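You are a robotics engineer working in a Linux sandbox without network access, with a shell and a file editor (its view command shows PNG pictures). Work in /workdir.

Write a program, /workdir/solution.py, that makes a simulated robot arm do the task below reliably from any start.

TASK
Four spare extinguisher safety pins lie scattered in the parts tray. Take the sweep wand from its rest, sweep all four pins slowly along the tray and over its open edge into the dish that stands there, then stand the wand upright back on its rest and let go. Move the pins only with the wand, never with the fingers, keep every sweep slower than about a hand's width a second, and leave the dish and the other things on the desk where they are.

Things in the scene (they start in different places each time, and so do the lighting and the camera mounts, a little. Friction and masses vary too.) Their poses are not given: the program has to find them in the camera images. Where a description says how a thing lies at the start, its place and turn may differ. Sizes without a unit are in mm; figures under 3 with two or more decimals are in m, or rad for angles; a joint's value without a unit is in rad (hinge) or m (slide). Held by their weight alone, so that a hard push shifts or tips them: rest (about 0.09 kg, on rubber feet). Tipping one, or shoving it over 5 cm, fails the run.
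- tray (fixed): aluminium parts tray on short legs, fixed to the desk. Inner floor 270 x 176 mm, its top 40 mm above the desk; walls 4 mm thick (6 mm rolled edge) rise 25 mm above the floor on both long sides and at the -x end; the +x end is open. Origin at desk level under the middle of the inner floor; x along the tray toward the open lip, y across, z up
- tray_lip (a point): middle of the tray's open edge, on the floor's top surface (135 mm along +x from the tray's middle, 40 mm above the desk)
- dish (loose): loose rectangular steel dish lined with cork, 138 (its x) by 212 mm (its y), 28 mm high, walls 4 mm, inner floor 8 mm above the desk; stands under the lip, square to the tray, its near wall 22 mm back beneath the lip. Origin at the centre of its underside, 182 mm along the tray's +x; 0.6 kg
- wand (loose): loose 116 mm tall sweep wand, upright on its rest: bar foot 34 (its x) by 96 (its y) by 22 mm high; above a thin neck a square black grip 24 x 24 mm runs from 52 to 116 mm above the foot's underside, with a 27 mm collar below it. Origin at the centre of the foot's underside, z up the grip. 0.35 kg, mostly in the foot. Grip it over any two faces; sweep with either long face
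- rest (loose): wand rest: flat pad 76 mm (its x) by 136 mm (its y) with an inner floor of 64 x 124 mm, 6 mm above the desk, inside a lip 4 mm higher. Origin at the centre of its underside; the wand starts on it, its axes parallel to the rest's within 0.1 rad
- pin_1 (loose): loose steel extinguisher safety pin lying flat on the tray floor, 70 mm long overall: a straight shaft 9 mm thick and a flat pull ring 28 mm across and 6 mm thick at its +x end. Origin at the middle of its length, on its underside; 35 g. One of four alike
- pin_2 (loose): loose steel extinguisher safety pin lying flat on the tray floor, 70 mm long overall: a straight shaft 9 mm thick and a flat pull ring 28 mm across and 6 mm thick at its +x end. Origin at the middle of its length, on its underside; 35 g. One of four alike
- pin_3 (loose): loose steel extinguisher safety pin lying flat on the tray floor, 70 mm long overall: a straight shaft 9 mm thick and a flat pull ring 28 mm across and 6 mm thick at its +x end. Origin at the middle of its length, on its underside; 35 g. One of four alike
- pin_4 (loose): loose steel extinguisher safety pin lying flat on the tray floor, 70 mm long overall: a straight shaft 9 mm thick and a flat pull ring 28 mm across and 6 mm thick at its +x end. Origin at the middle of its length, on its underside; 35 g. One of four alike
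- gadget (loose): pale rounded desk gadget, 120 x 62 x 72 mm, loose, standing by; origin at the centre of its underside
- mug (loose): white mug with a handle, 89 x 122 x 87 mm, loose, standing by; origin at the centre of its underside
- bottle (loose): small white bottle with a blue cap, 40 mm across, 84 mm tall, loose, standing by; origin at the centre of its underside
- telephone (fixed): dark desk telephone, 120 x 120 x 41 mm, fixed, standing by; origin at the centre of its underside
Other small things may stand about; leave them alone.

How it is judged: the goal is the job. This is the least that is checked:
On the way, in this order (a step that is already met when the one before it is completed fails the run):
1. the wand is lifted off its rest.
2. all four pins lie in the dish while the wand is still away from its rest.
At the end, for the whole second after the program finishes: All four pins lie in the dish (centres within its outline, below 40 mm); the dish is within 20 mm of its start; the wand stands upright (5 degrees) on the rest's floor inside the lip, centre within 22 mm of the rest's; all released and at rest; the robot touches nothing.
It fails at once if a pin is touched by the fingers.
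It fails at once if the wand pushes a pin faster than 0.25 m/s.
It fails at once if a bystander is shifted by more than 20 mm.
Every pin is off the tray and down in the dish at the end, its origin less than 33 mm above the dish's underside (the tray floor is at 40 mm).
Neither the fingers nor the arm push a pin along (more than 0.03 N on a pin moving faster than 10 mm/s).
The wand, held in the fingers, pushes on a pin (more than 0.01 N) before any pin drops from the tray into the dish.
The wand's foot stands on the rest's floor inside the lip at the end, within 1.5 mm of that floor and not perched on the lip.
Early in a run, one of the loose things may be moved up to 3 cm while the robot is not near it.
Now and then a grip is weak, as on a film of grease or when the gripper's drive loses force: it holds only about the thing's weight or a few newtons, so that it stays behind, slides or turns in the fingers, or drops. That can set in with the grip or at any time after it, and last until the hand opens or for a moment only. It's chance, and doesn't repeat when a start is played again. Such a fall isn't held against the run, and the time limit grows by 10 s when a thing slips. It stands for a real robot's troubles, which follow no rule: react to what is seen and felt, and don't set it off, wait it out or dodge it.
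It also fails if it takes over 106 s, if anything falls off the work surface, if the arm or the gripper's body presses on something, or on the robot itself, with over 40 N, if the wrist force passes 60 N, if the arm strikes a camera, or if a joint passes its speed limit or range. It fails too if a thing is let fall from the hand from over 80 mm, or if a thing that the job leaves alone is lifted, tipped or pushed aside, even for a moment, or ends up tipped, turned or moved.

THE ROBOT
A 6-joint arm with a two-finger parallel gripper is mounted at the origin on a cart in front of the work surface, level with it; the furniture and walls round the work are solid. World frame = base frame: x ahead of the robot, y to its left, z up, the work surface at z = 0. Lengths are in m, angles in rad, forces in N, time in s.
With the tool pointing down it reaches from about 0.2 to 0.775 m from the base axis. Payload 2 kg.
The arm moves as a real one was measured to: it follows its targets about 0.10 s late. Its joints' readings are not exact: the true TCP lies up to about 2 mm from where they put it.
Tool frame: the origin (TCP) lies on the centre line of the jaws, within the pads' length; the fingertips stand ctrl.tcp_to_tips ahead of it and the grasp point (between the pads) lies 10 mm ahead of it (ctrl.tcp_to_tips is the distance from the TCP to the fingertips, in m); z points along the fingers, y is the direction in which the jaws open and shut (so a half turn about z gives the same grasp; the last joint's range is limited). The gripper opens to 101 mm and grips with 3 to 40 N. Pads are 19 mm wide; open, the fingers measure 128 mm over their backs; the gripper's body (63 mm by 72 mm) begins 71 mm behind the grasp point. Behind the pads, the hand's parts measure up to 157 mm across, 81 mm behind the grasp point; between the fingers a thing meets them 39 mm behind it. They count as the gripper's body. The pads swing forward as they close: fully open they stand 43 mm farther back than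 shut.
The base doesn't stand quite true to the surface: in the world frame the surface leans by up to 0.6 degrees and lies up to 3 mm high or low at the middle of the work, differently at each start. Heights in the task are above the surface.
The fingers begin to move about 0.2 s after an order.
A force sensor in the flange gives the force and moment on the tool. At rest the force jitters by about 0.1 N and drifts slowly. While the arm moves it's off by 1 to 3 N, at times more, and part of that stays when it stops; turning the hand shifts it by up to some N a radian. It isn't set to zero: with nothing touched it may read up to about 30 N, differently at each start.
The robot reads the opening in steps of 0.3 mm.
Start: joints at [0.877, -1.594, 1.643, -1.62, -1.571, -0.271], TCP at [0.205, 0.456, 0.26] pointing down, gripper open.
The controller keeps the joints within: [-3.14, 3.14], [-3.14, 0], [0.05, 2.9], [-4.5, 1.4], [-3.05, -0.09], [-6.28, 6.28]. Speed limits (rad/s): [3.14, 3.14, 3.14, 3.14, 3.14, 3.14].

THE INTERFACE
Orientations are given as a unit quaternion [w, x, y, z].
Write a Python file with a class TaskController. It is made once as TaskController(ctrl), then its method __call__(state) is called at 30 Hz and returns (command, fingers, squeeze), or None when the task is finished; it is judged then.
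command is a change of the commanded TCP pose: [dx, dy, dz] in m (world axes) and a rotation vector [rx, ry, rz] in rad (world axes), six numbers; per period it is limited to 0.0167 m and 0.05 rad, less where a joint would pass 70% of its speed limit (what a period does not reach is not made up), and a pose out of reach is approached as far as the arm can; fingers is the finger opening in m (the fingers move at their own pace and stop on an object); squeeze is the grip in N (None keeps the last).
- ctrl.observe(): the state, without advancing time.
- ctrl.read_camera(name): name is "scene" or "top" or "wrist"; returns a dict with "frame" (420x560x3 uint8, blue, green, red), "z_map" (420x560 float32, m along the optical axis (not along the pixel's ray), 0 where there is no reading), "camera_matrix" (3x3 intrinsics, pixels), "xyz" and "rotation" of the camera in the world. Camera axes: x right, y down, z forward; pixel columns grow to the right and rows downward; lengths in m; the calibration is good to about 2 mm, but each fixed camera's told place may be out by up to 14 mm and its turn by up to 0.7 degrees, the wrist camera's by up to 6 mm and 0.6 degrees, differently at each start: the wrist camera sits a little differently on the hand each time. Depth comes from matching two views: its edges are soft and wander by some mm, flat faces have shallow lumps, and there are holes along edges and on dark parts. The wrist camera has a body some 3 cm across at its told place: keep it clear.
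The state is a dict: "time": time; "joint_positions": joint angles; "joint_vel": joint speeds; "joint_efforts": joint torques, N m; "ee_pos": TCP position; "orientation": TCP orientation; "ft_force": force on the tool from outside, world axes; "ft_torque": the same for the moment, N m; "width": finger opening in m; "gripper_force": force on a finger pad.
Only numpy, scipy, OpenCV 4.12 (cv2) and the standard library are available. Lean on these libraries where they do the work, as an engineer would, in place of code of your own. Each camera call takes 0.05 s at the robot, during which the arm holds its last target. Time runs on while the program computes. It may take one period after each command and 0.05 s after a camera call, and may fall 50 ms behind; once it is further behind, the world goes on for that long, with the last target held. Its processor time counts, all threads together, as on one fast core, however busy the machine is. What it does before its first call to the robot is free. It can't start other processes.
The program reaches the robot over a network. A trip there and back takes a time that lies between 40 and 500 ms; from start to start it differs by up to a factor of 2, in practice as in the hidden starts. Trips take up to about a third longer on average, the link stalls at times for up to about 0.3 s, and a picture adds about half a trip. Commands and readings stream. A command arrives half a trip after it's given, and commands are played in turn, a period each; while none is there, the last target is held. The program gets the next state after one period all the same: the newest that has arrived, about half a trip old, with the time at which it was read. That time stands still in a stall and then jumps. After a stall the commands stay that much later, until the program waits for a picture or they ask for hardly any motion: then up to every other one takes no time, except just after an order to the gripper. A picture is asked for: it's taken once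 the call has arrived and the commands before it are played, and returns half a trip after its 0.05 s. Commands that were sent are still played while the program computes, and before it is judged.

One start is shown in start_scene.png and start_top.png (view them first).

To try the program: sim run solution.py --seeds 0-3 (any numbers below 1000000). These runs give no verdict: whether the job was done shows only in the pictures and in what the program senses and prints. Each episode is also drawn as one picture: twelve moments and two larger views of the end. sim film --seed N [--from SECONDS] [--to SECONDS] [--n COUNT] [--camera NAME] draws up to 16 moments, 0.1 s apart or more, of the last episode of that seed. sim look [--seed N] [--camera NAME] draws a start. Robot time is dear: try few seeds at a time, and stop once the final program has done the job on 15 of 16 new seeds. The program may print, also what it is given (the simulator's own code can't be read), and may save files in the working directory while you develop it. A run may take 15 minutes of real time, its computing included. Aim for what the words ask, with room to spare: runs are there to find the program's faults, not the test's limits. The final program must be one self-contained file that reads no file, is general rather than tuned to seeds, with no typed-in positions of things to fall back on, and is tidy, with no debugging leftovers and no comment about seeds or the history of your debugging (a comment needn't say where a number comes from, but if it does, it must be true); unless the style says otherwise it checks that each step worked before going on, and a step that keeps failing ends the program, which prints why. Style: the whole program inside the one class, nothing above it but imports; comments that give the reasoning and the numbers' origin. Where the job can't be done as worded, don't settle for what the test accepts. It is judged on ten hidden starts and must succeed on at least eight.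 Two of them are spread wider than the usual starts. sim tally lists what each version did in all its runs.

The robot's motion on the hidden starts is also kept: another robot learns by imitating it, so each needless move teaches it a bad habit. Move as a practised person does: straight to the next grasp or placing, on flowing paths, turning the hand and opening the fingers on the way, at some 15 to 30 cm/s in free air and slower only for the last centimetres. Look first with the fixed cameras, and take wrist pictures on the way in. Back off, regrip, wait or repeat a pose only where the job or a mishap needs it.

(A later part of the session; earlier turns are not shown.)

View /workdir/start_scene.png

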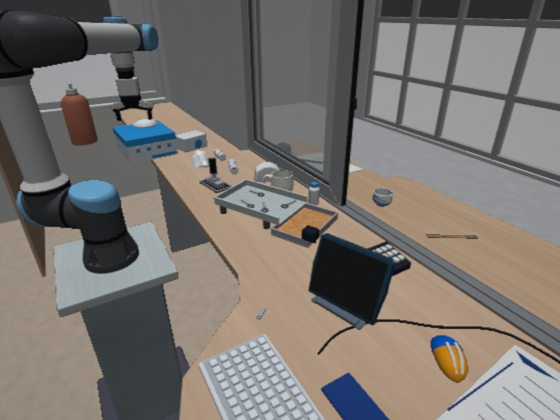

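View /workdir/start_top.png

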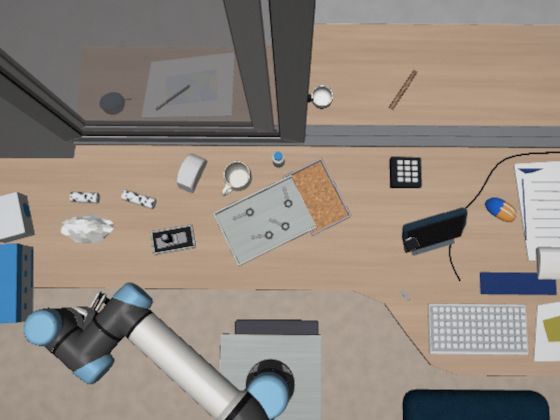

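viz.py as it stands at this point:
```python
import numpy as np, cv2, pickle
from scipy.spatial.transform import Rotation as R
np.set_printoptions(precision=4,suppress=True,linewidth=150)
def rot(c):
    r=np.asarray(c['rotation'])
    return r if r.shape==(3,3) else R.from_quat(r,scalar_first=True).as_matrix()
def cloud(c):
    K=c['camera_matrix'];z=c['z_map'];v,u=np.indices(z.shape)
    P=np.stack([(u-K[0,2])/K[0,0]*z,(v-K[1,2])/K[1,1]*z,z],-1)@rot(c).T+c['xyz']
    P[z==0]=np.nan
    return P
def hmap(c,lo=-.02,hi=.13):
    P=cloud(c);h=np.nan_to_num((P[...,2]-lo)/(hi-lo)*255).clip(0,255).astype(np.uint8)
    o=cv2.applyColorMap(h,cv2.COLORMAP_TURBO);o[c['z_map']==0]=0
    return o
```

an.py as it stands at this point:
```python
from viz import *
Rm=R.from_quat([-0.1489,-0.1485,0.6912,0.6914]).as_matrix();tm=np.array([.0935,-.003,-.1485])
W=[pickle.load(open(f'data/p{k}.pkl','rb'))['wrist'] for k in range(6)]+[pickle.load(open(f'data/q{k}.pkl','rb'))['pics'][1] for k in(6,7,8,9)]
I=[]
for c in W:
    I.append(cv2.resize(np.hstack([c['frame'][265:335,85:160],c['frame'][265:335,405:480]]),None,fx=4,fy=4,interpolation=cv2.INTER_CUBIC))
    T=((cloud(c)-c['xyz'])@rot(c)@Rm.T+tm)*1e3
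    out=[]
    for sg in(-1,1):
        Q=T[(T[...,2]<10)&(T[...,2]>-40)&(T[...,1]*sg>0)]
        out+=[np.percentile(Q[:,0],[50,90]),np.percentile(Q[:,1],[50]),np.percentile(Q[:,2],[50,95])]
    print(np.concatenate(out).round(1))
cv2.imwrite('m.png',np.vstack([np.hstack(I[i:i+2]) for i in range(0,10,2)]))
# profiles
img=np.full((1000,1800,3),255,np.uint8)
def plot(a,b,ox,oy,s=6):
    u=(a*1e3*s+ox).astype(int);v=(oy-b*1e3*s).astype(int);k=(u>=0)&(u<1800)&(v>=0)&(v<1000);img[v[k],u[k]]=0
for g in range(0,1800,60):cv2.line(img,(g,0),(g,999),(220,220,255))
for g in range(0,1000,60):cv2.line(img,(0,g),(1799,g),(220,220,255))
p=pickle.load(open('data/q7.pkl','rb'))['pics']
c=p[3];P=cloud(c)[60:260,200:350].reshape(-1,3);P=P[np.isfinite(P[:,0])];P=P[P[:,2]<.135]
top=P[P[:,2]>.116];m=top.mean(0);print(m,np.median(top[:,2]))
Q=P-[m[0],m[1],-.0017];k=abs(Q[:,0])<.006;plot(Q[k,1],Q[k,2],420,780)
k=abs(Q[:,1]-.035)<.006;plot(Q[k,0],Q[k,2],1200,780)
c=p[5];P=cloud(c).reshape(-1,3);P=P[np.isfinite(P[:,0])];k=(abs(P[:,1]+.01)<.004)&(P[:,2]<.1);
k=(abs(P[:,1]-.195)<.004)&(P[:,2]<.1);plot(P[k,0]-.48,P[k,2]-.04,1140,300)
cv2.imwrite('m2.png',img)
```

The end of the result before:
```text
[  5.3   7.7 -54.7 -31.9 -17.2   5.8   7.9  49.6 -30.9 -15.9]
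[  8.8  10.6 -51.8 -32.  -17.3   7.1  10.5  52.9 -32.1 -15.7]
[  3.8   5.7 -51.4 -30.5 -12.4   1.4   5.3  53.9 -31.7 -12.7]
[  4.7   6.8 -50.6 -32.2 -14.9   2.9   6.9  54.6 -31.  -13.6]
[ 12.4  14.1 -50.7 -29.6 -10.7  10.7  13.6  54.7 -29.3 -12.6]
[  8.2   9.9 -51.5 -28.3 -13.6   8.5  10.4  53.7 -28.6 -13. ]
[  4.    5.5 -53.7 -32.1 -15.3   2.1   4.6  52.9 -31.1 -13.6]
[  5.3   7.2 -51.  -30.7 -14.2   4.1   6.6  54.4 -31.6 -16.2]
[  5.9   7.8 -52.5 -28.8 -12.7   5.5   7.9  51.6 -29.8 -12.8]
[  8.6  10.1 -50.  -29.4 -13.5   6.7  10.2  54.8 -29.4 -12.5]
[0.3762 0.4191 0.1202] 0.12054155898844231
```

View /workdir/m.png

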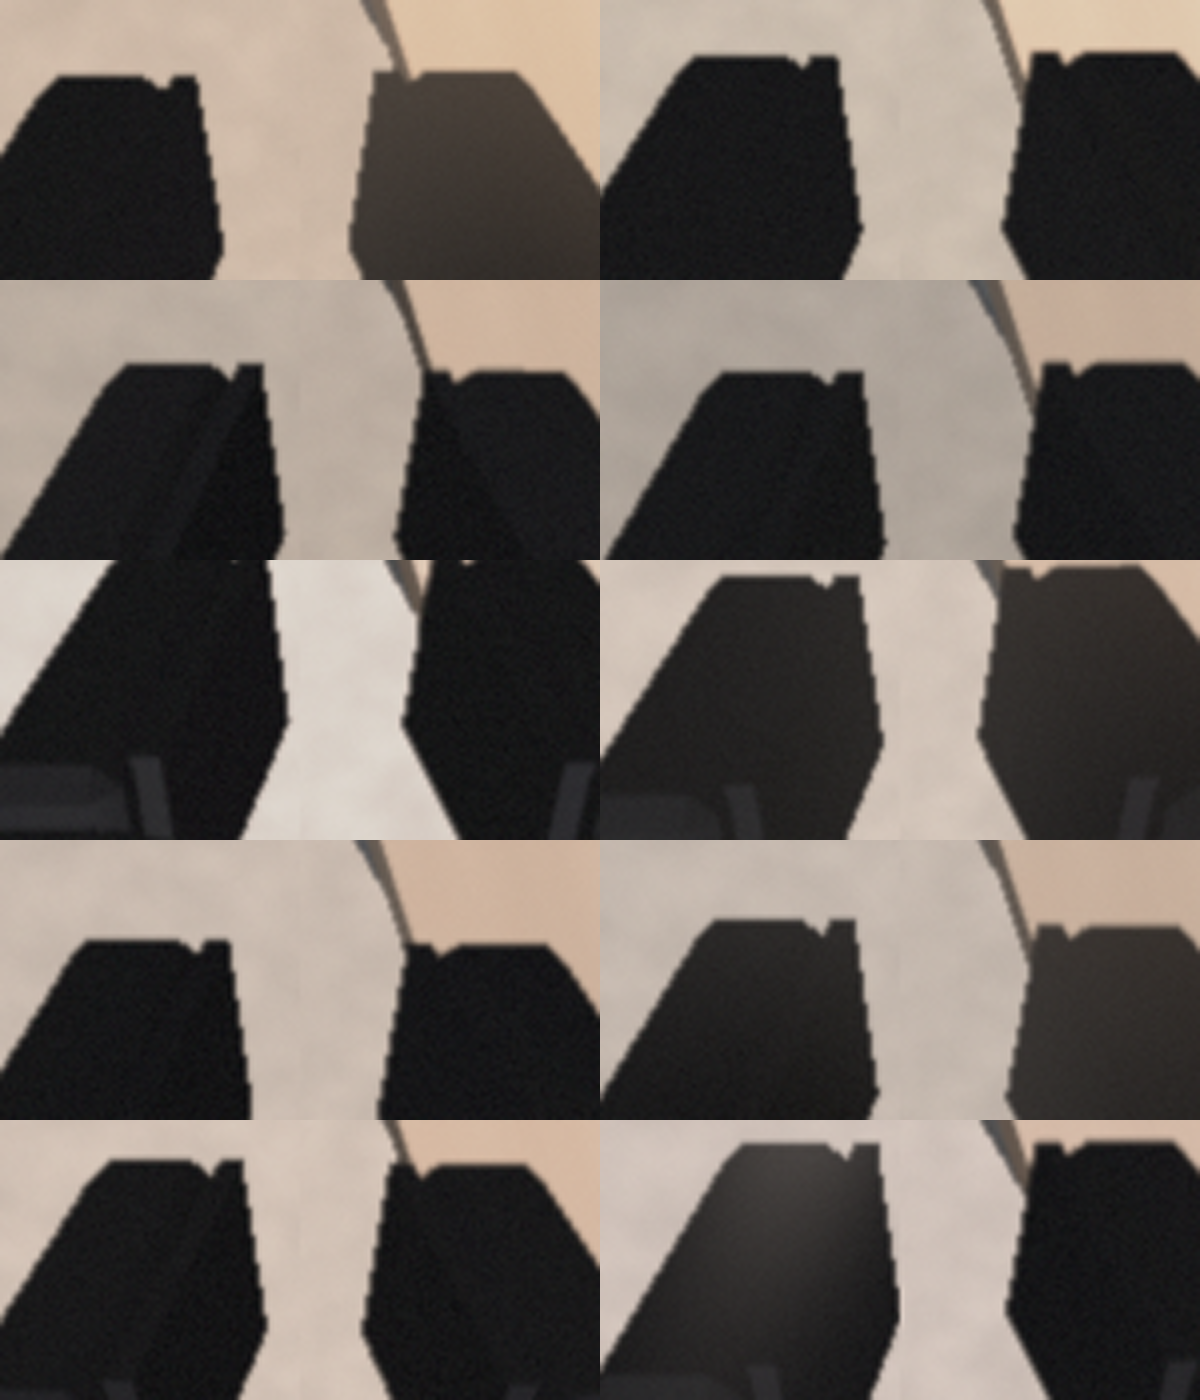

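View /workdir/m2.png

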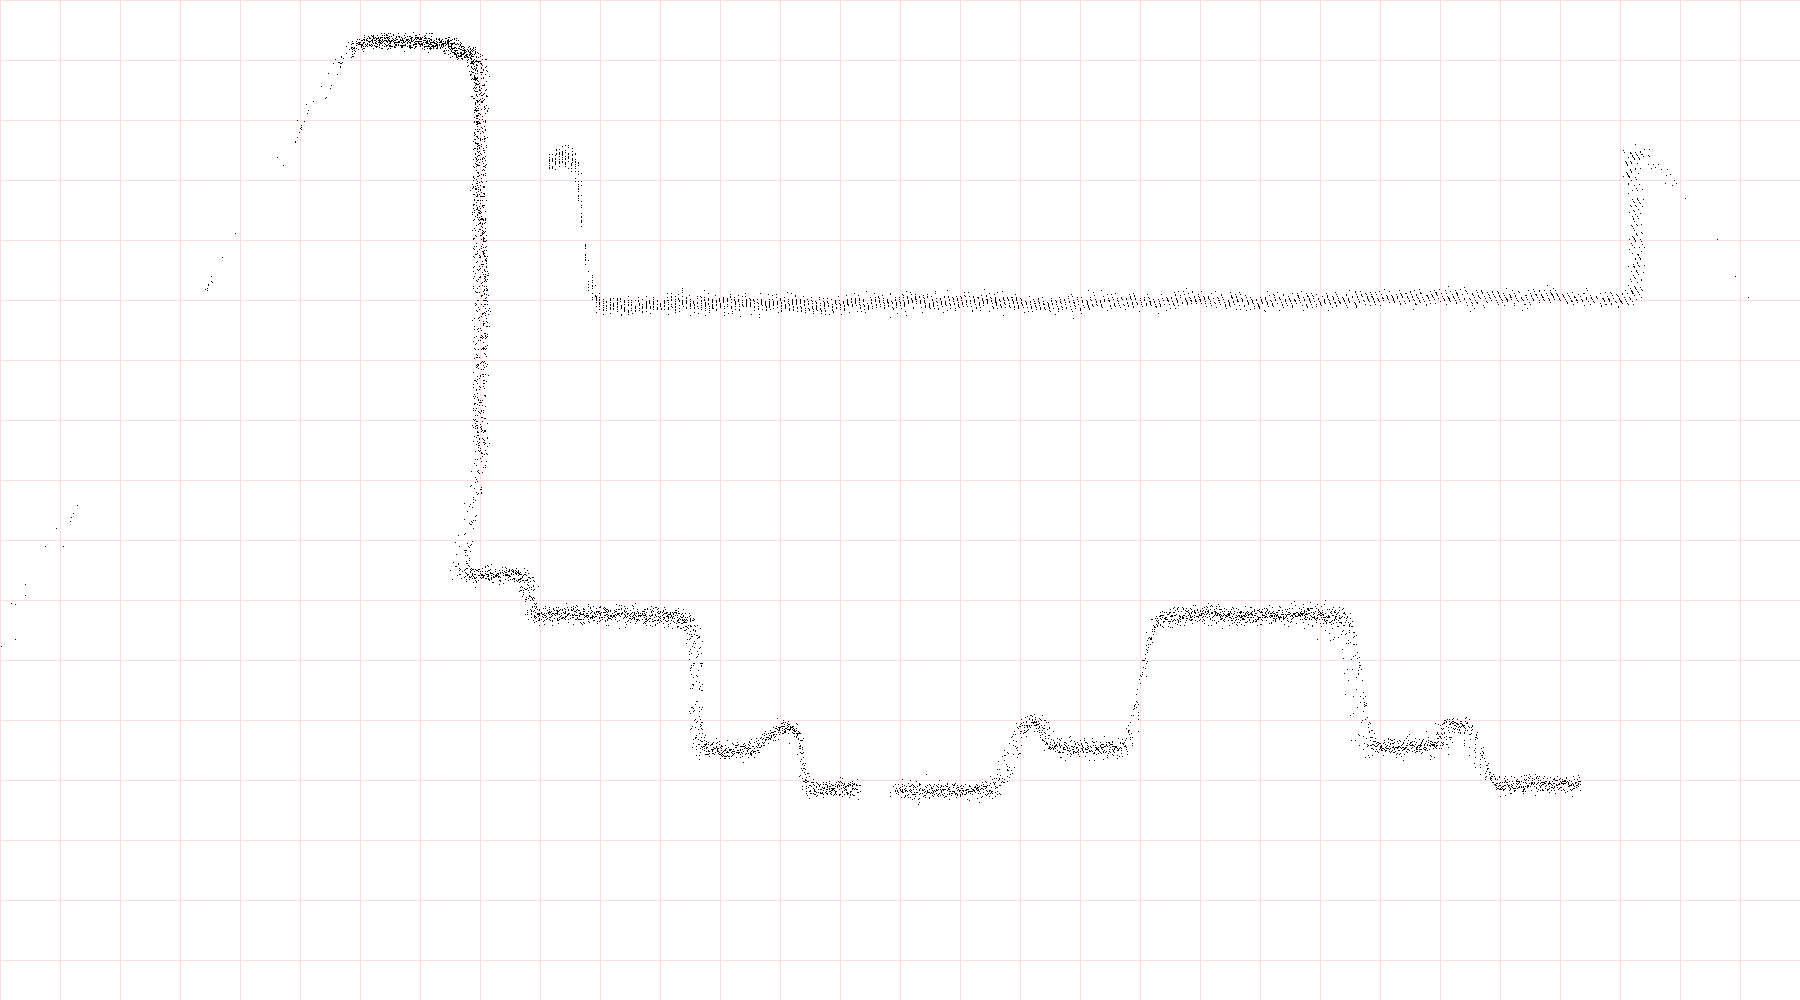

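```bash
cd /workdir; cat > solution.py <<'E'
import cv2
import numpy as np
from scipy.ndimage import convolve1d
from scipy.optimize import least_squares
from scipy.spatial.transform import Rotation


class TaskController:
    """Sweeps four pins from a tray into a dish with a wand."""

    class Failed(Exception):
        """The job cannot go on."""

    class Dropped(Exception):
        """The wand has left the fingers."""

    class Bumped(Exception):
        """The wrist felt more force than the move should give."""

    PERIOD = 1 / 30
    # Sizes from the task description, in m.
    TRAY_X, TRAY_Y, TRAY_FLOOR, WALL = 0.135, 0.088, 0.040, 0.025
    FOOT_X, FOOT_Y, FOOT_Z, WAND_Z = 0.017, 0.048, 0.022, 0.116
    REST_FLOOR = 0.006
    RING, SHAFT = 0.006, 0.009
    FINGERTIP = np.array([0.0085, 0.0505, -0.0130])

    GRIP_Z = 0.096
    OPEN, SQUEEZE = 0.060, 25.0
    CARRY_Z = 0.105
    HOVER = 0.0025
    LANE = 0.035
    FAST, NEAR, SLOW, SWEEP = 0.25, 0.10, 0.03, 0.07

    def __init__(self, ctrl):
        cv2.setNumThreads(1)
        least_squares(lambda p: p - 1, np.zeros(2), loss="soft_l1")
        self.ctrl = ctrl
        self.state = ctrl.observe()
        self.target = self.measured_hand()
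        self.fingers = self.state["width"]
        self.holding = False
        self.in_hand = self.nominal_in_hand()
        self.mount_fix = np.eye(4)
        self.desk = np.zeros(3)
        self.desk_views = []
        self.job = self.run()

    def __call__(self, state):
        self.state = state
        try:
            return next(self.job, None)
        except self.Failed as why:
            print(f"Stopped: {why}")
            return None

    # ------------------------------------------------------------------ the job

    def run(self):
        self.survey()
        self.find_fingertips()
        self.fingers = self.OPEN
        seen_at = self.rest[:3, 3].copy()
        wand = yield from self.find_wand(self.rest)
        self.tray[:2, 3] += wand[:2, 3] - seen_at[:2]
        self.rest = wand
        yield from self.grip(wand)
        yield from self.clear_tray()
        yield from self.put_back()

    def find_wand(self, guess):
        view = self.upright(guess)
        view[2, 3] += 0.085
        yield from self.move([(view, self.FAST)])
        return self.standing_wand(self.wrist_view(), guess)

    def grip(self, wand):
        yield from self.move([(self.raised(wand, 0.05), self.FAST), (self.raised(wand, 0.01), 0.15), (wand, 0.06)])
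        self.fingers = 0.0
        yield from self.wait(2.0, lambda: self.state["width"] < 0.027 and self.state["gripper_force"] > 0.5 * self.SQUEEZE)
        self.holding = True

    def clear_tray(self):
        look_x = -0.18
        unknown = np.ones(self.grid().shape[:2], bool)
        lane = self.LANE
        for _ in range(10):
            yield from self.carry(self.on_tray(look_x, -0.007, self.CARRY_Z - self.TRAY_FLOOR))
            view = self.wrist_view()
            self.in_hand = self.held_wand(view)
            self.fit_tray(view)
            pins, seen = self.tray_contents(view)
            unknown &= ~seen
            hidden = self.hiding_places(unknown)
            self.note("pins", len(pins), len(hidden), pins[:, 0].min() if len(pins) else None)
            if not len(pins):
                if not len(hidden):
                    return
                if look_x > 0:
                    look_x = -0.08
                    continue
            if len(pins) and pins[:, 0].min() < -self.TRAY_X + 0.039:
                yield from self.rake(*self.plan_rake(pins))
                unknown[:] = True
                look_x = -0.18
            else:
                start, lane = self.plan_sweep(np.vstack([pins[:, :2], hidden]), lane)
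                yield from self.sweep(start, lane)
                unknown = abs(self.grid()[..., 1] - lane) > self.FOOT_Y
                look_x = 0.025
        raise self.Failed("pins are still on the tray")

    def plan_sweep(self, spots, last_lane):
        low, high = spots[:, 1].min(), spots[:, 1].max()
        if high - low < 0.08:
            lane = (low + high) / 2
        else:
            lane = low + 0.03 if last_lane > 0 else high - 0.03
        lane = np.clip(lane, -self.LANE, self.LANE)
        rear = spots[abs(spots[:, 1] - lane) < self.FOOT_Y + 0.004, 0].min()
        return np.clip(rear - self.FOOT_X - 0.010, -self.TRAY_X + 0.020, 0.09), lane

    def sweep(self, start, lane):
        self.note("sweep", start, lane)
        end = self.TRAY_X - 0.005
        yield from self.move([
            (self.on_tray(start, lane, 0.045), self.FAST),
            (self.on_tray(start, lane, 0.012), self.NEAR),
            (self.on_tray(start, lane, self.HOVER), self.SLOW),
            (self.on_tray(end, lane, self.HOVER), self.SWEEP)], force=12)
        self.exit = [(self.on_tray(end - 0.025, lane, 0.006), self.NEAR)]

    def plan_rake(self, pins):
        stuck = pins[:, 0] < -self.TRAY_X + 0.039
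        best = None
        for tilt in np.radians([30, 25, 20, 15]):
            heel = -self.TRAY_X + self.FOOT_Z * np.sin(tilt) + 0.0035
            for lane in np.linspace(-self.LANE, self.LANE, 15):
                side = abs(pins[:, 1] - lane)
                ahead = pins[:, 0] - heel
                under = (side < self.FOOT_Y + 0.003) & (ahead < 2 * self.FOOT_X + 0.003)
                need = pins[under, 2] + 0.001 - np.maximum(ahead[under] - 0.001, 0) * np.tan(tilt)
                z = max(0.002, need.max(initial=0))
                caught = (side < self.FOOT_Y - 0.004) & (ahead > 0) & (ahead < 0.05)
                bite = min((pins[caught, 2] - z).max(initial=-1), 0.003)
                first = min((pins[caught & stuck, 2] - z).max(initial=-1), 0.002)
                score = (round(first, 4), round(bite, 4), round((stuck & (side < self.FOOT_Y - 0.008)).sum() / stuck.sum(), 1), tilt,
                         -abs(lane - pins[stuck, 1].mean()))
                if best is None or score > best[0]:
                    best = score, (heel, lane, z, tilt)
        self.note("rake", best)
        return best[1]

    def rake(self, heel, lane, z, tilt):
        def at(x, height):
            lean = self.pose(rotvec=[0, -tilt, 0]) @ self.pose([self.FOOT_X, 0, 0])
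            return self.on_tray(x, lane, height) @ lean
        stop = -self.TRAY_X + 0.055
        yield from self.move([
            (at(heel, 0.045), self.FAST), (at(heel, 0.016), self.NEAR), (at(heel, z), self.SLOW)], force=12)
        yield from self.move([(at(stop, z), 0.04)], force=15)
        self.exit = [(at(stop - 0.004, z + 0.012), 0.06)]

    def put_back(self):
        above = self.upright(self.rest)
        above[2, 3] += self.CARRY_Z - self.REST_FLOOR
        yield from self.carry(above)
        view = self.wrist_view()
        self.in_hand = self.held_wand(view)
        self.fit_rest(view)
        yield from self.move([(self.raised(self.rest, 0.05), self.FAST), (self.raised(self.rest, 0.010), self.NEAR),
                              (self.rest, self.SLOW)], force=12)
        self.holding = False
        self.fingers = self.OPEN
        yield from self.wait(2.0, lambda: self.state["width"] > 0.035)
        self.in_hand = self.nominal_in_hand()
        wand = yield from self.find_wand(self.rest)
        self.note("end", (np.linalg.inv(self.rest) @ wand)[:3, 2:].T)

    # ------------------------------------------------------------------ motion

    exit = []

    def carry(self, goal):
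        way, self.exit = self.exit, []
        up = (way[-1][0] if way else self.target @ self.in_hand).copy()
        if up[2, 3] < goal[2, 3] - 0.02:
            up[2, 3] = goal[2, 3] - 0.01
            way.append((up, 0.18))
        yield from self.move(way + [(goal, self.FAST)])

    def move(self, waypoints, force=25.0):
        start = self.target @ self.in_hand
        origin = Rotation.from_matrix(start[:3, :3])
        knots, times = [np.r_[start[:3, 3], 0, 0, 0]], [0.0]
        for pose, speed in waypoints:
            knots.append(np.r_[pose[:3, 3], (Rotation.from_matrix(pose[:3, :3]) * origin.inv()).as_rotvec()])
            leg = knots[-1] - knots[-2]
            times.append(times[-1] + max(np.linalg.norm(leg[:3]) / speed, np.linalg.norm(leg[3:]) / 1.1, 1e-3))
        window = np.hanning(15)[1:-1]
        ticks = np.arange(-5, times[-1] / self.PERIOD + 7) * self.PERIOD
        path = np.column_stack([np.interp(ticks, times, k) for k in np.transpose(knots)])
        path = convolve1d(path, window / window.sum(), axis=0, mode="nearest")
        zero = np.array(self.state["ft_force"])
        to_hand = np.linalg.inv(self.in_hand)
        for point in path:
            pose = self.pose(point[:3], point[3:])
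            pose[:3, :3] = pose[:3, :3] @ start[:3, :3]
            yield self.command(pose @ to_hand)
            if self.holding and self.state["width"] < 0.018:
                raise self.Failed("dropped")
            if np.linalg.norm(self.state["ft_force"] - zero) > force:
                raise self.Failed("bumped")

    def wait(self, seconds, done=lambda: False):
        for _ in range(round(seconds / self.PERIOD)):
            if done():
                return True
            yield self.command(self.target)
        return False

    def command(self, hand):
        turn = Rotation.from_matrix(hand[:3, :3] @ self.target[:3, :3].T).as_rotvec()
        step = np.r_[hand[:3, 3] - self.target[:3, 3], turn]
        self.target = hand
        return step, self.fingers, self.SQUEEZE

    def note(self, *a):
        pass

    # ------------------------------------------------------------------ frames

    @staticmethod
    def pose(position=(0, 0, 0), rotvec=(0, 0, 0)):
        matrix = np.eye(4)
        matrix[:3, :3] = Rotation.from_rotvec(rotvec).as_matrix()
        matrix[:3, 3] = position
        return matrix

    @classmethod
    def quat_pose(cls, position, quaternion):
        return cls.pose(position, Rotation.from_quat(quaternion, scalar_first=True).as_rotvec())

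    @staticmethod
    def apply(pose, points):
        return points @ pose[:3, :3].T + pose[:3, 3]

    @staticmethod
    def local(pose, points):
        return (points - pose[:3, 3]) @ pose[:3, :3]

    @staticmethod
    def yaw(pose):
        return np.arctan2(pose[1, 0], pose[0, 0])

    @staticmethod
    def raised(pose, height):
        pose = pose.copy()
        pose[2, 3] += height
        return pose

    def upright(self, pose):
        return self.pose(pose[:3, 3], [0, 0, self.yaw(pose)])

    def on_desk(self, x, y, yaw, height):
        a, b, c = self.desk
        return self.pose([x, y, a * x + b * y + c + height], [b, -a, 0]) @ self.pose(rotvec=[0, 0, yaw])

    def on_tray(self, x, y, z):
        return self.tray @ self.pose([x, y, z])

    def measured_hand(self):
        return self.quat_pose(self.state["ee_pos"], self.state["orientation"])

    def nominal_in_hand(self):
        return np.array([[0, -1, 0, 0], [-1, 0, 0, 0], [0, 0, -1, self.GRIP_Z], [0, 0, 0, 1.0]])

    # ------------------------------------------------------------------ cameras

    def picture(self, name):
        view = dict(self.ctrl.read_camera(name))
        self.state = self.ctrl.observe()
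        depth, k = view["z_map"], view["camera_matrix"]
        rows, cols = np.indices(depth.shape, np.float32)
        rays = np.dstack([(cols - k[0, 2]) / k[0, 0], (rows - k[1, 2]) / k[1, 1], np.ones_like(depth)])
        view["cloud"] = (rays * np.where(depth > 0, depth, np.nan)[..., None]).astype(np.float32)
        view["camera"] = self.quat_pose(view["xyz"], view["rotation"])
        return view

    def pixels(self, view, points):
        projected = self.local(view["camera"], points) @ view["camera_matrix"].T
        return (projected[..., :2] / projected[..., 2:]).astype(np.float32)

    def sample(self, view, image, points):
        return cv2.remap(image.astype(np.float32), self.pixels(view, points), None, cv2.INTER_LINEAR)

    @staticmethod
    def fit_plane(points, plane, tolerances):
        design = np.c_[points[:, :2], np.ones(len(points))]
        for tolerance in tolerances:
            near = abs(design @ plane - points[:, 2]) < tolerance
            plane = np.linalg.lstsq(design[near], points[near, 2], rcond=None)[0]
        return plane, points[near]

    def heights(self, points, plane):
        return points[..., 2] - points[..., :2] @ plane[:2] - plane[2]

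    @staticmethod
    def disc(size):
        return cv2.getStructuringElement(cv2.MORPH_ELLIPSE, (size, size))

    @staticmethod
    def best_match(image, template, cell, angles, bonus=0.0):
        u, v = np.meshgrid(*[np.arange(-round(0.095 / cell), round(0.095 / cell) + 1) * cell] * 2)
        found = []
        for angle in angles:
            c, s = np.cos(angle), np.sin(angle)
            kernel = template(abs(c * u + s * v), abs(c * v - s * u)).astype(np.float32)
            score = cv2.filter2D(image, -1, kernel, borderType=cv2.BORDER_CONSTANT) + bonus
            found.append((score.max(), np.unravel_index(score.argmax(), score.shape), angle))
        return max(found)

    @staticmethod
    def band(x, y, inner, outer):
        mask = (x < outer[0]) & (y < outer[1]) & ((x > inner[0]) | (y > inner[1]))
        return mask / mask.sum()

    def survey(self):
        view = self.picture("top")
        points = self.apply(view["camera"], view["cloud"])
        reach = np.hypot(points[..., 0], points[..., 1])
        low = (reach < 0.775) & (points[..., 0] > 0.2) & (abs(points[..., 2]) < 0.06)
        desk = points[low][::7]
        plane, _ = self.fit_plane(desk, [0, 0, np.percentile(desk[:, 2], 35)], (0.02, 0.012, 0.008, 0.008))
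        height = np.nan_to_num(self.heights(points, plane))
        _, saturation, value = cv2.split(cv2.cvtColor(view["frame"], cv2.COLOR_BGR2HSV))
        bright = np.median(value[low])
        cell = 0.005
        x, y = np.meshgrid(np.arange(0.1, 0.85, cell), np.arange(-0.75, 0.75, cell))

        def plan(image, level):
            return self.sample(view, image, np.dstack([x, y, plane[0] * x + plane[1] * y + plane[2] + level]))

        tall = cv2.blur(plan((height > 0.06) & (height < 0.15), 0.1), (5, 5))
        score, spot, angle = self.best_match(
            plan((value < 0.6 * bright) & (height < 0.04), 0.008),
            lambda a, b: self.band(a, b, (0.018, 0.05), (0.034, 0.064)) - self.band(a, b, (0.039, 0.069), (0.05, 0.08)),
            cell, np.radians(np.arange(-90, 90, 12)), 0.5 * tall)
        self.note("rest score", score)
        if score < 0.6:
            raise self.Failed("the top camera shows no wand on a rest")

        grey = plan((height > 0.025) & (height < 0.08) & (saturation < 70) & (value > 0.5 * bright), 0.05) > 0.5
        grey = cv2.morphologyEx(grey.astype(np.uint8), cv2.MORPH_CLOSE, self.disc(5))
        grey = cv2.morphologyEx(grey, cv2.MORPH_OPEN, self.disc(17))
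        boxes = [cv2.minAreaRect(c) for c in cv2.findContours(grey, cv2.RETR_EXTERNAL, cv2.CHAIN_APPROX_NONE)[0]]
        misfit = [abs(max(size) * cell - 0.274) + abs(min(size) * cell - 0.184) for _, size, _ in boxes]
        self.note("tray misfit", misfit)
        if min(misfit, default=1) > 0.06:
            raise self.Failed("the top camera shows no tray")
        centre, size, degrees = boxes[np.argmin(misfit)]
        heading = np.radians(degrees if size[0] > size[1] else degrees + 90)
        to_dish = 0.19 / cell * np.array([np.cos(heading), np.sin(heading)])
        colour = plan(saturation, 0.008)
        ends = [cv2.getRectSubPix(colour, (9, 9), tuple(centre + sign * to_dish)).mean() for sign in (1, -1)]
        heading += np.pi * (ends[1] > ends[0])
        self.tray = self.on_desk(x[0, 0] + centre[0] * cell, y[0, 0] + centre[1] * cell, heading, self.TRAY_FLOOR)
        now = self.yaw(self.target @ self.in_hand)
        angle += np.pi * (np.cos(angle - now) + np.cos(angle - heading) < 0)
        self.rest = self.on_desk(x[spot], y[spot], angle, self.REST_FLOOR)

    def find_fingertips(self):
        view = self.picture("wrist")
        self.mount = np.linalg.inv(self.measured_hand()) @ view["camera"]
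        self.lens = view["camera_matrix"]
        grey = cv2.cvtColor(view["frame"], cv2.COLOR_BGR2GRAY).astype(np.float32)
        close = cv2.medianBlur((self.apply(self.mount, view["cloud"])[..., 2] < 0.03).astype(np.uint8), 5)
        self.tip_pixels = []
        for side in (-1, 1):
            u, v = self.pixels(view, self.apply(self.measured_hand(), self.FINGERTIP * [1, side, 1])).astype(int)
            cut = np.s_[v - 40:v + 70, u - 55:u + 56]
            patch, finger = grey[cut][:, ::side], close[cut][:, ::side] > 0
            dark = np.clip((np.median(patch[~finger]) * 0.8 - patch) / (np.median(patch[~finger]) * 0.6), 0, 1)
            mask = (dark > 0.5) & (cv2.dilate(finger.astype(np.uint8), self.disc(15)) > 0)
            top = np.argmax(mask.sum(1) > 15)
            inner = int(np.median(mask[top + 15:top + 30].argmax(1)))
            row = top - 5 + np.median(self.edge(patch[top - 5:top + 6, inner + 18:inner + 34].T))
            rows = np.arange(top + 10, top + 31)
            cols = inner - 6 + self.edge(patch[rows, inner - 6:inner + 7])
            col = np.mean(np.sort(cols + 0.15 * (rows - row))[5:-5])
            self.tip_pixels.append([u + side * (col - 55), v - 40 + row])
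        self.note("tips", self.tip_pixels)
        self.calibrate(view, self.measured_hand())

    @staticmethod
    def edge(profiles):
        fall = np.maximum(-np.diff(profiles, axis=1), 0) ** 2
        return fall @ (np.arange(fall.shape[1]) + 0.5) / (fall.sum(1) + 1e-6)

    def wrist_view(self):
        view = self.picture("wrist")
        hand = view["camera"] @ np.linalg.inv(self.mount)
        self.calibrate(view, hand)
        view["hand"] = hand
        view["camera"] = hand @ self.mount @ self.mount_fix
        view["points"] = self.apply(view["camera"].astype(np.float32), view["cloud"])
        view["height"] = self.heights(view["points"], self.desk)
        return view

    def calibrate(self, view, hand):
        points = self.apply(view["camera"], view["cloud"][::4, ::4].reshape(-1, 3))
        points = points[abs(points[:, 2]) < 0.02]
        if len(points) > 1000:
            plane, flat = self.fit_plane(points, [0, 0, np.median(points[:, 2])], (0.005, 0.003, 0.002, 0.0015))
            normal = np.array([-plane[0], -plane[1], 1]) @ view["camera"][:3, :3]
            self.desk_views.append((view["camera"], self.local(view["camera"], flat.mean(0)), normal,
                                    np.minimum(flat[:, :2].std(0) / 0.08, 1)))
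        tips = self.local(self.mount, self.FINGERTIP * [[1, -1, 1], [1, 1, 1]])

        def errors(p):
            fix = self.pose(p[:3], p[3:6])
            seen = self.local(fix, tips) @ self.lens.T
            out = [(seen[:, :2] / seen[:, 2:] - self.tip_pixels).ravel() / 0.4, p[:3] / 0.004, p[3:6] / 0.006, p[6:] / 0.01]
            for camera, centre, normal, spread in self.desk_views:
                true = camera @ fix
                out += [spread * ((true[:3, :3] @ normal)[:2] + p[6:8]) / 0.001,
                        [self.heights(self.apply(true, centre), p[6:]) / 0.0007]]
            return np.concatenate(out)

        fit = least_squares(errors, np.zeros(9), method="lm", x_scale=0.005)
        self.mount_fix, self.desk = self.pose(fit.x[:3], fit.x[3:6]), fit.x[6:]
        self.note("calib", fit.x * 1e3, fit.cost)

    def wand_distance(self, points):
        centres = np.array([[0, 0, 0.011], [0, 0, 0.0255], [0, 0, 0.084]])
        halves = np.array([[0.017, 0.048, 0.011], [0.014, 0.019, 0.0035], [0.012, 0.012, 0.032]])
        over = abs(points[..., None, :] - centres) - halves
        return (np.linalg.norm(np.maximum(over, 0), axis=-1) + np.minimum(over.max(-1), 0)).min(-1)

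    def refine_wand(self, points, wand, free):
        def moved(p):
            change = np.zeros(6)
            change[free] = p
            return wand @ self.pose(change[:3], change[3:])
        for reach in (0.008, 0.003):
            near = points[abs(self.wand_distance(self.local(wand, points))) < reach]
            near = near[::len(near) // 700 + 1]
            fit = least_squares(lambda p: self.wand_distance(self.local(moved(p), near)), np.zeros(len(free)),
                                loss="soft_l1", f_scale=0.0007, x_scale="jac", max_nfev=10)
            wand = moved(fit.x)
        return wand

    def standing_wand(self, view, guess):
        points, height = view["points"], view["height"]
        clear = self.local(view["hand"], points)[..., 2] > 0.03
        tall = (clear & (height > 0.1) & (height < 0.175)).astype(np.uint8)
        count, labels, stats, _ = cv2.connectedComponentsWithStats(cv2.morphologyEx(tall, cv2.MORPH_OPEN, self.disc(3)))
        tops = []
        for label in range(1, count):
            if stats[label, cv2.CC_STAT_AREA] > 300:
                blob = points[labels == label]
                blob = blob[blob[:, 2] > np.percentile(blob[:, 2], 90) - 0.004]
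                if np.ptp(blob[:, :2], axis=0).max() < 0.045:
                    tops.append(np.r_[blob[:, :2].mean(0), np.median(blob[:, 2])])
        if not tops:
            raise self.Failed("no wand")
        top = min(tops, key=lambda t: np.linalg.norm(t[:2] - guess[:2, 3]))
        near = points[clear & (np.linalg.norm(points[..., :2] - top[:2], axis=-1) < 0.06)]
        base = self.heights(top, self.desk) - self.WAND_Z
        near = near[self.heights(near, self.desk) > base + 0.012]
        tries = [self.on_desk(*top[:2], self.yaw(guess) + turn, base) for turn in np.radians(np.arange(-90, 90, 6))]
        wand = min(tries, key=lambda w: np.minimum(abs(self.wand_distance(self.local(w, near[::8]))), 0.004).mean())
        wand = self.refine_wand(near, wand, [0, 1, 2, 5])
        self.note("wand", wand[:3, 3], self.yaw(wand), self.heights(wand[:3, 3], self.desk))
        return wand

    def held_wand(self, view):
        points = self.local(view["hand"], view["points"][::2, ::2].reshape(-1, 3))
        points = points[(abs(points[:, 1]) < 0.008) & (points[:, 2] > -0.015) & (points[:, 2] < 0.125)]
        wand = self.refine_wand(points, self.in_hand, [1, 2, 3])
        off = np.linalg.inv(self.nominal_in_hand()) @ wand
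        self.note("in hand", off[:3, 3] * 1e3, Rotation.from_matrix(off[:3, :3]).as_rotvec(degrees=True))
        return wand

    def fit_tray(self, view):
        level = np.nan_to_num(view["height"]) - self.TRAY_FLOOR
        floor = cv2.morphologyEx((abs(level) < 0.003).astype(np.uint8), cv2.MORPH_CLOSE, self.disc(3))
        floor = cv2.morphologyEx(floor, cv2.MORPH_OPEN, self.disc(15)) > 0
        floor &= abs(level) < 0.003
        tray = self.on_desk(*self.tray[:2, 3], self.yaw(self.tray), self.TRAY_FLOOR)
        flat = self.local(tray, view["points"][floor][::5])
        flat = flat[(abs(flat[:, 0]) < self.TRAY_X + 0.06) & (abs(flat[:, 1]) < self.TRAY_Y + 0.06)]
        if len(flat) < 1000:
            raise self.Failed("the wrist camera does not find the tray")
        shift = [np.percentile(flat[:, 0], 0.5) + self.TRAY_X - 0.004, np.percentile(flat[:, 1], 99.5) - self.TRAY_Y + 0.003]
        tray = tray @ self.pose([*shift, np.median(flat[:, 2])])
        walls = view["points"][(level > 0.014) & (level < 0.028)]

        def off_wall(p, points):
            x, y, _ = self.local(tray @ self.pose([p[0], p[1], 0], [0, 0, p[2]]), points).T
            return np.maximum(-x - self.TRAY_X, abs(y) - self.TRAY_Y) - 0.002

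        p = np.zeros(3)
        for reach in (0.015, 0.005):
            near = walls[abs(off_wall(p, walls)) < reach]
            p = least_squares(off_wall, p, args=(near[::3],), loss="soft_l1", f_scale=0.002, x_scale="jac").x
        self.tray = tray @ self.pose([p[0], p[1], 0], [0, 0, p[2]])
        self.note("tray", self.tray[:3, 3] * 1e3, np.degrees(self.yaw(self.tray)), np.median(flat[:, 2]) * 1e3)

    def grid(self):
        x, y = np.meshgrid(np.arange(-0.123, 0.13, 0.003), np.arange(-0.078, 0.08, 0.003))
        return np.dstack([x, y, np.zeros_like(x)])

    def tray_contents(self, view):
        x, y, z = np.moveaxis(self.local(self.tray, view["points"]), -1, 0)
        known = np.isfinite(z)
        smooth = cv2.blur(np.where(known, z, 0), (3, 3)) / np.maximum(cv2.blur(known.astype(float), (3, 3)), 1e-6)
        gap = cv2.morphologyEx((~known).astype(np.uint8), cv2.MORPH_OPEN, self.disc(3)) > 0
        clear = cv2.dilate(((z > 0.032) | gap).astype(np.uint8), self.disc(11)) == 0
        inside = (x > -self.TRAY_X + 0.005) & (x < self.TRAY_X + 0.01) & (abs(y) < self.TRAY_Y - 0.006)
        raised = (clear & inside & (smooth > 0.003)).astype(np.uint8)
        _, labels, stats, _ = cv2.connectedComponentsWithStats(cv2.morphologyEx(raised, cv2.MORPH_OPEN, self.disc(3)))
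        pin = (labels > 0) & (stats[labels, cv2.CC_STAT_AREA] > 40) & known
        crest = cv2.dilate(np.where(pin, smooth, 0), self.disc(9))
        top = np.where(crest > 0.0072, self.SHAFT, self.RING)
        view["pin"], view["top"] = pin, top
        seen = self.sample(view, clear, self.apply(self.tray, self.grid())) > 0.5
        return np.c_[x[pin], y[pin], top[pin]], seen

    def hiding_places(self, unknown):
        wide = cv2.morphologyEx(unknown.astype(np.uint8), cv2.MORPH_OPEN, self.disc(7), borderType=cv2.BORDER_CONSTANT, borderValue=0)
        count, labels = cv2.connectedComponents(wide)
        patches = [self.grid()[labels == label, :2] for label in range(1, count)]
        return np.vstack([np.empty((0, 2))] + [p for p in patches if np.ptp(p, axis=0).max() > 0.055])

    def fit_rest(self, view):
        cell = 0.002
        x, y = np.meshgrid(np.arange(-0.1, 0.1, cell), np.arange(-0.13, 0.13, cell))
        rest = self.on_desk(*self.rest[:2, 3], self.yaw(self.rest), self.REST_FLOOR)
        height = view["height"]
        pad = ((height > 0.004) & (height < 0.013)) * 1.0 - (height < 0.003)
        image = self.sample(view, pad, self.apply(rest, np.dstack([x, y, np.zeros_like(x)])))
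        score, spot, angle = self.best_match(
            image, lambda a, b: self.band(a, b, (0.028, 0.058), (0.038, 0.068)) - self.band(a, b, (0.038, 0.068), (0.048, 0.078)),
            cell, np.radians(np.arange(-24, 25, 2)))
        self.note("rest", score, x[spot], y[spot], np.degrees(angle))
        if score < 0.8:
            raise self.Failed("the wrist camera does not find the rest")
        self.rest = rest @ self.pose([x[spot], y[spot], 0], [0, 0, angle])
E
cat > off.py <<'E'
from viz import *
import time,sys,solution
class Fake:
    def __init__(s,st): s.st=st;s.next=None
    def observe(s): return s.st
    def read_camera(s,n): return s.next
def proj(c,view,T,pts,img,col=(0,0,255),k=2):
    q=c.pixels(view,c.apply(T,np.array(pts,float)));cv2.polylines(img,[((q+.5)*k*16-8).astype(np.int32)],False,col,1,cv2.LINE_AA,4)
def rect(a,b,z):return [[a,b,z],[-a,b,z],[-a,-b,z],[a,-b,z],[a,b,z]]
def big(v):return cv2.resize(v['frame'],None,fx=2,fy=2)
def drawtray(c,v,img):
    proj(c,v,c.tray,rect(.135,.088,0),img);proj(c,v,c.tray,rect(.137,.09,.025),img,(255,0,0))
def drawwand(c,v,w,img):
    proj(c,v,w,rect(.017,.048,.022),img);proj(c,v,w,rect(.012,.012,.116),img);proj(c,v,w,rect(.012,.012,.052),img)
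def mk(st):
    f=Fake(st);c=solution.TaskController(f);c.note=lambda *a:print('  ',*[np.round(x,4) if isinstance(x,(float,np.ndarray,list)) else x for x in a]);return f,c
if __name__=='__main__':
  for k in range(6):
    d=pickle.load(open(f'data/p{k}.pkl','rb'));f,c=mk(d['st']);f.next=d['top'];t=time.time();c.survey();print(time.time()-t);f.next=d['wrist'];c.find_fingertips()
  rows=[]
  for k in (6,7,8,9):
    d=pickle.load(open(f'data/q{k}.pkl','rb'));p=d['pics'];f,c=mk(p[1]['st']);print(k)
    f.next=p[0];c.survey();f.next=p[1];c.find_fingertips()
    t=time.time();f.next=p[2];v=c.wrist_view();w=c.standing_wand(v,c.rest);print(time.time()-t);a=big(v);drawwand(c,v,w,a);c.fit_rest(v);proj(c,v,c.rest,rect(.038,.068,0),a)
    row=[a[:640,350:750]]
    for i in(4,5):
        t=time.time();f.next=p[i];v=c.wrist_view();c.fit_tray(v);pins,seen=c.tray_contents(v);print(time.time()-t,pins[:,0].min());a=big(v);drawtray(c,v,a)
        m=cv2.resize(((v['pin']*v['top'])*1e3).astype(np.uint8),None,fx=2,fy=2,interpolation=0);a[m==9,1]=255;a[m==6,2]=200
        row.append(a[:640,:480 if i==4 else 1120])
    if pins[:,0].min()<-.096:c.plan_rake(pins)
    rows.append(np.hstack(row))
  cv2.imwrite('m.png',np.vstack(rows[:2]));cv2.imwrite('m2.png',np.vstack(rows[2:]))
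E
python3 off.py
```

View /workdir/m2.png

```text
   rest score 1.1266727
   tray misfit [0.0059]
0.48023557662963867
   tips [[133.8684 283.4978]
 [423.1514 282.3727]]
   calib [ 2.4751 -4.3188  5.1746  2.7599  2.86    3.2096 -5.3367 -0.9932 -0.7883] 2.1421
   rest score 1.0544796
   tray misfit [0.0091]
0.3265676498413086
   tips [[143.6716 278.4978]
 [437.0942 277.5229]]
   calib [ -0.8983  -2.8723   7.4159  -1.2438  -1.5123   3.2207   5.503   -0.1997 -10.2634] 2.9244
   rest score 1.2172428
   tray misfit [0.0167]
0.28698205947875977
   tips [[149.6967 285.4725]
 [435.0541 287.2232]]
   calib [-1.8835 -6.3785  3.1749 -0.6981 -1.7725 -5.1565  2.6991  5.6847 -4.7166] 2.4746
   rest score 1.2912447
   tray misfit [0.0027]
0.36568331718444824
   tips [[149.7219 287.4722]
 [439.8557 285.2003]]
   calib [-2.9069 -5.7631  5.7365  0.669   1.9059  6.9229 -4.2872  6.002  -1.7641] 3.3995
   rest score 1.1225594
   tray misfit [0.0161]
0.3106367588043213
   tips [[150.6133 260.521 ]
 [436.8544 262.2385]]
   calib [-2.5276  2.2171  3.6654 -2.5989 -0.4697 -5.2185 -2.0293  5.5275 -2.5991] 1.5149
   rest score 1.2374051
   tray misfit [0.0134]
0.28548550605773926
   tips [[149.0997 268.4472]
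 [430.4943 266.0856]]
   calib [-1.2348  0.4301  0.9646  1.9602  1.2802  7.5168 -4.5077 -3.9214  0.6517] 1.2072
6
   rest score 1.0367461
   tray misfit [0.007]
   tips [[141.5558 289.503 ]
 [430.7974 290.5956]]
   calib [ 0.0414 -6.7542  5.1596  2.8757  0.2868 -3.3366 -4.6448 -2.6746 -7.4006] 2.9735
   calib [-0.6629 -6.839   5.2026  2.2888  4.3554 -3.8158 -1.9835 -4.7618 -6.7407] 3.4696
   wand [ 0.419   0.4018 -0.0027] -3.1137 0.0068
0.19163227081298828
   rest 1.658946 -0.014 0.018 0.0
   calib [-0.843  -6.612   5.1674  3.7623  5.3996 -3.9308 -0.8424 -3.569  -7.6466] 3.7173
   tray [561.6458 -99.6223  32.129 ] -92.6987 -0.1069
0.2510979175567627 -0.1242286646578951
   calib [-0.8566 -6.6012  5.1659  3.8323  5.4785 -3.9395 -0.7719 -3.5146 -7.7028] 3.7416
   tray [ 566.3616 -101.0954   32.2316] -92.4777 0.0163
0.08948779106140137 -0.12809238139796064
   rake ((np.float64(-0.001), np.float64(-0.001), np.float64(0.7), np.float64(0.5235987755982988), np.float64(-0.011719901089340578)), (np.float64(-0.12050000000000001), np.float64(0.009999999999999995), np.float64(0.009999999999999998), np.float64(0.5235987755982988)))
7
   rest score 1.2314258
   tray misfit [0.005]
   tips [[147.8163 284.421 ]
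 [438.2184 286.0712]]
   calib [-1.781  -5.1273  5.7514  1.928  -3.1301 -4.6428  2.7365 -5.9539 -9.5038] 3.1433
   calib [-2.3257 -5.0734  5.774   2.2445  0.0378 -4.9875  5.2221 -6.8863 -9.3575] 3.4908
   wand [ 0.3744  0.4192 -0.0033] 2.9238 0.0069
0.1338338851928711
   rest 1.6405438 0.012 0.016 0.0
   calib [-2.4926 -5.1721  5.8021  1.5849  1.0066 -5.0927  5.8763 -7.768  -9.1608] 3.5501
   tray [465.7388  74.957   33.1385] -90.552 0.1448
0.0697176456451416 -0.05372292790422909
   calib [ -1.8694  -6.418    5.9919  -6.5454  -2.6465  -4.7361   0.873  -14.646   -4.0405] 199.5013
   tray [471.2778  72.6028  33.4325] -90.2987 -1.8748
0.08156919479370117 -0.05598833393711728
8
   rest score 1.2082795
   tray misfit [0.0087]
   tips [[144.975  274.4954]
 [426.5887 275.5834]]
   calib [ 0.3971 -2.536   1.0726  0.4591 -1.347  -3.2871  1.825  -3.7631 -8.0206] 0.8466
   calib [ 0.5958 -3.278   1.1858 -4.257  -2.4873 -3.1884 -1.7298 -7.5742 -5.5125] 1.5204
   wand [ 0.395   0.3663 -0.0028] -2.9048 0.0062
0.14635205268859863
   rest 1.6317213 0.004 0.006 -2.0
   calib [ 0.6718 -3.55    1.228  -5.986  -2.9233 -3.152  -2.1125 -9.1855 -4.7303] 1.8479
   tray [497.4369   6.1094  34.1474] -96.7529 -0.0154
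0.06798052787780762 -0.10752126307654714
   calib [ 0.5685 -3.4553  1.2153 -5.3867 -2.3334 -3.2015 -1.5948 -8.6843 -5.1141] 3.5552
   tray [501.719    3.228   34.0701] -96.1907 0.0123
0.06918048858642578 -0.11096180954542935
   rake ((0.002, 0.003, np.float64(1.0), np.float64(0.5235987755982988), np.float64(-0.01780418097052354)), (np.float64(-0.12050000000000001), np.float64(-0.035), np.float64(0.002070473442661337), np.float64(0.5235987755982988)))
9
   rest score 1.1011616
   tray misfit [0.0188]
   tips [[153.6177 270.3524]
 [437.8874 269.8393]]
   calib [-3.309  -0.8379  2.5886 -1.257   0.5286  1.7303 -3.7068  4.9083 -3.3651] 0.8925
   calib [-3.6287 -1.1092  2.6531 -3.0158  2.3719  1.5843 -4.2472  2.8019 -1.9772] 1.411
   wand [0.5208 0.2823 0.003 ] 2.8345 0.0064
0.13036608695983887
   rest 1.7895787 -0.008 -0.004 0.0
   calib [-3.5611 -1.836   2.7584 -7.6842  1.9864  1.6072 -6.0576 -1.4759  0.218 ] 1.9764
   tray [494.2381 -80.2147  37.3151] -107.6606 -0.0274
0.06198716163635254 -0.12350044822372926
   calib [-3.535  -1.8463  2.7581 -7.7492  1.8359  1.6214 -6.233  -1.4691  0.2508] 2.0666
   tray [498.0021 -83.4205  37.1969] -107.1983 -0.0724
0.0843355655670166 -0.12462668946586739
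   rake ((np.float64(0.002), np.float64(0.002), np.float64(1.0), np.float64(0.5235987755982988), np.float64(-0.018559587144610437)), (np.float64(-0.12050000000000001), np.float64(-0.035), np.float64(0.007), np.float64(0.5235987755982988)))
```

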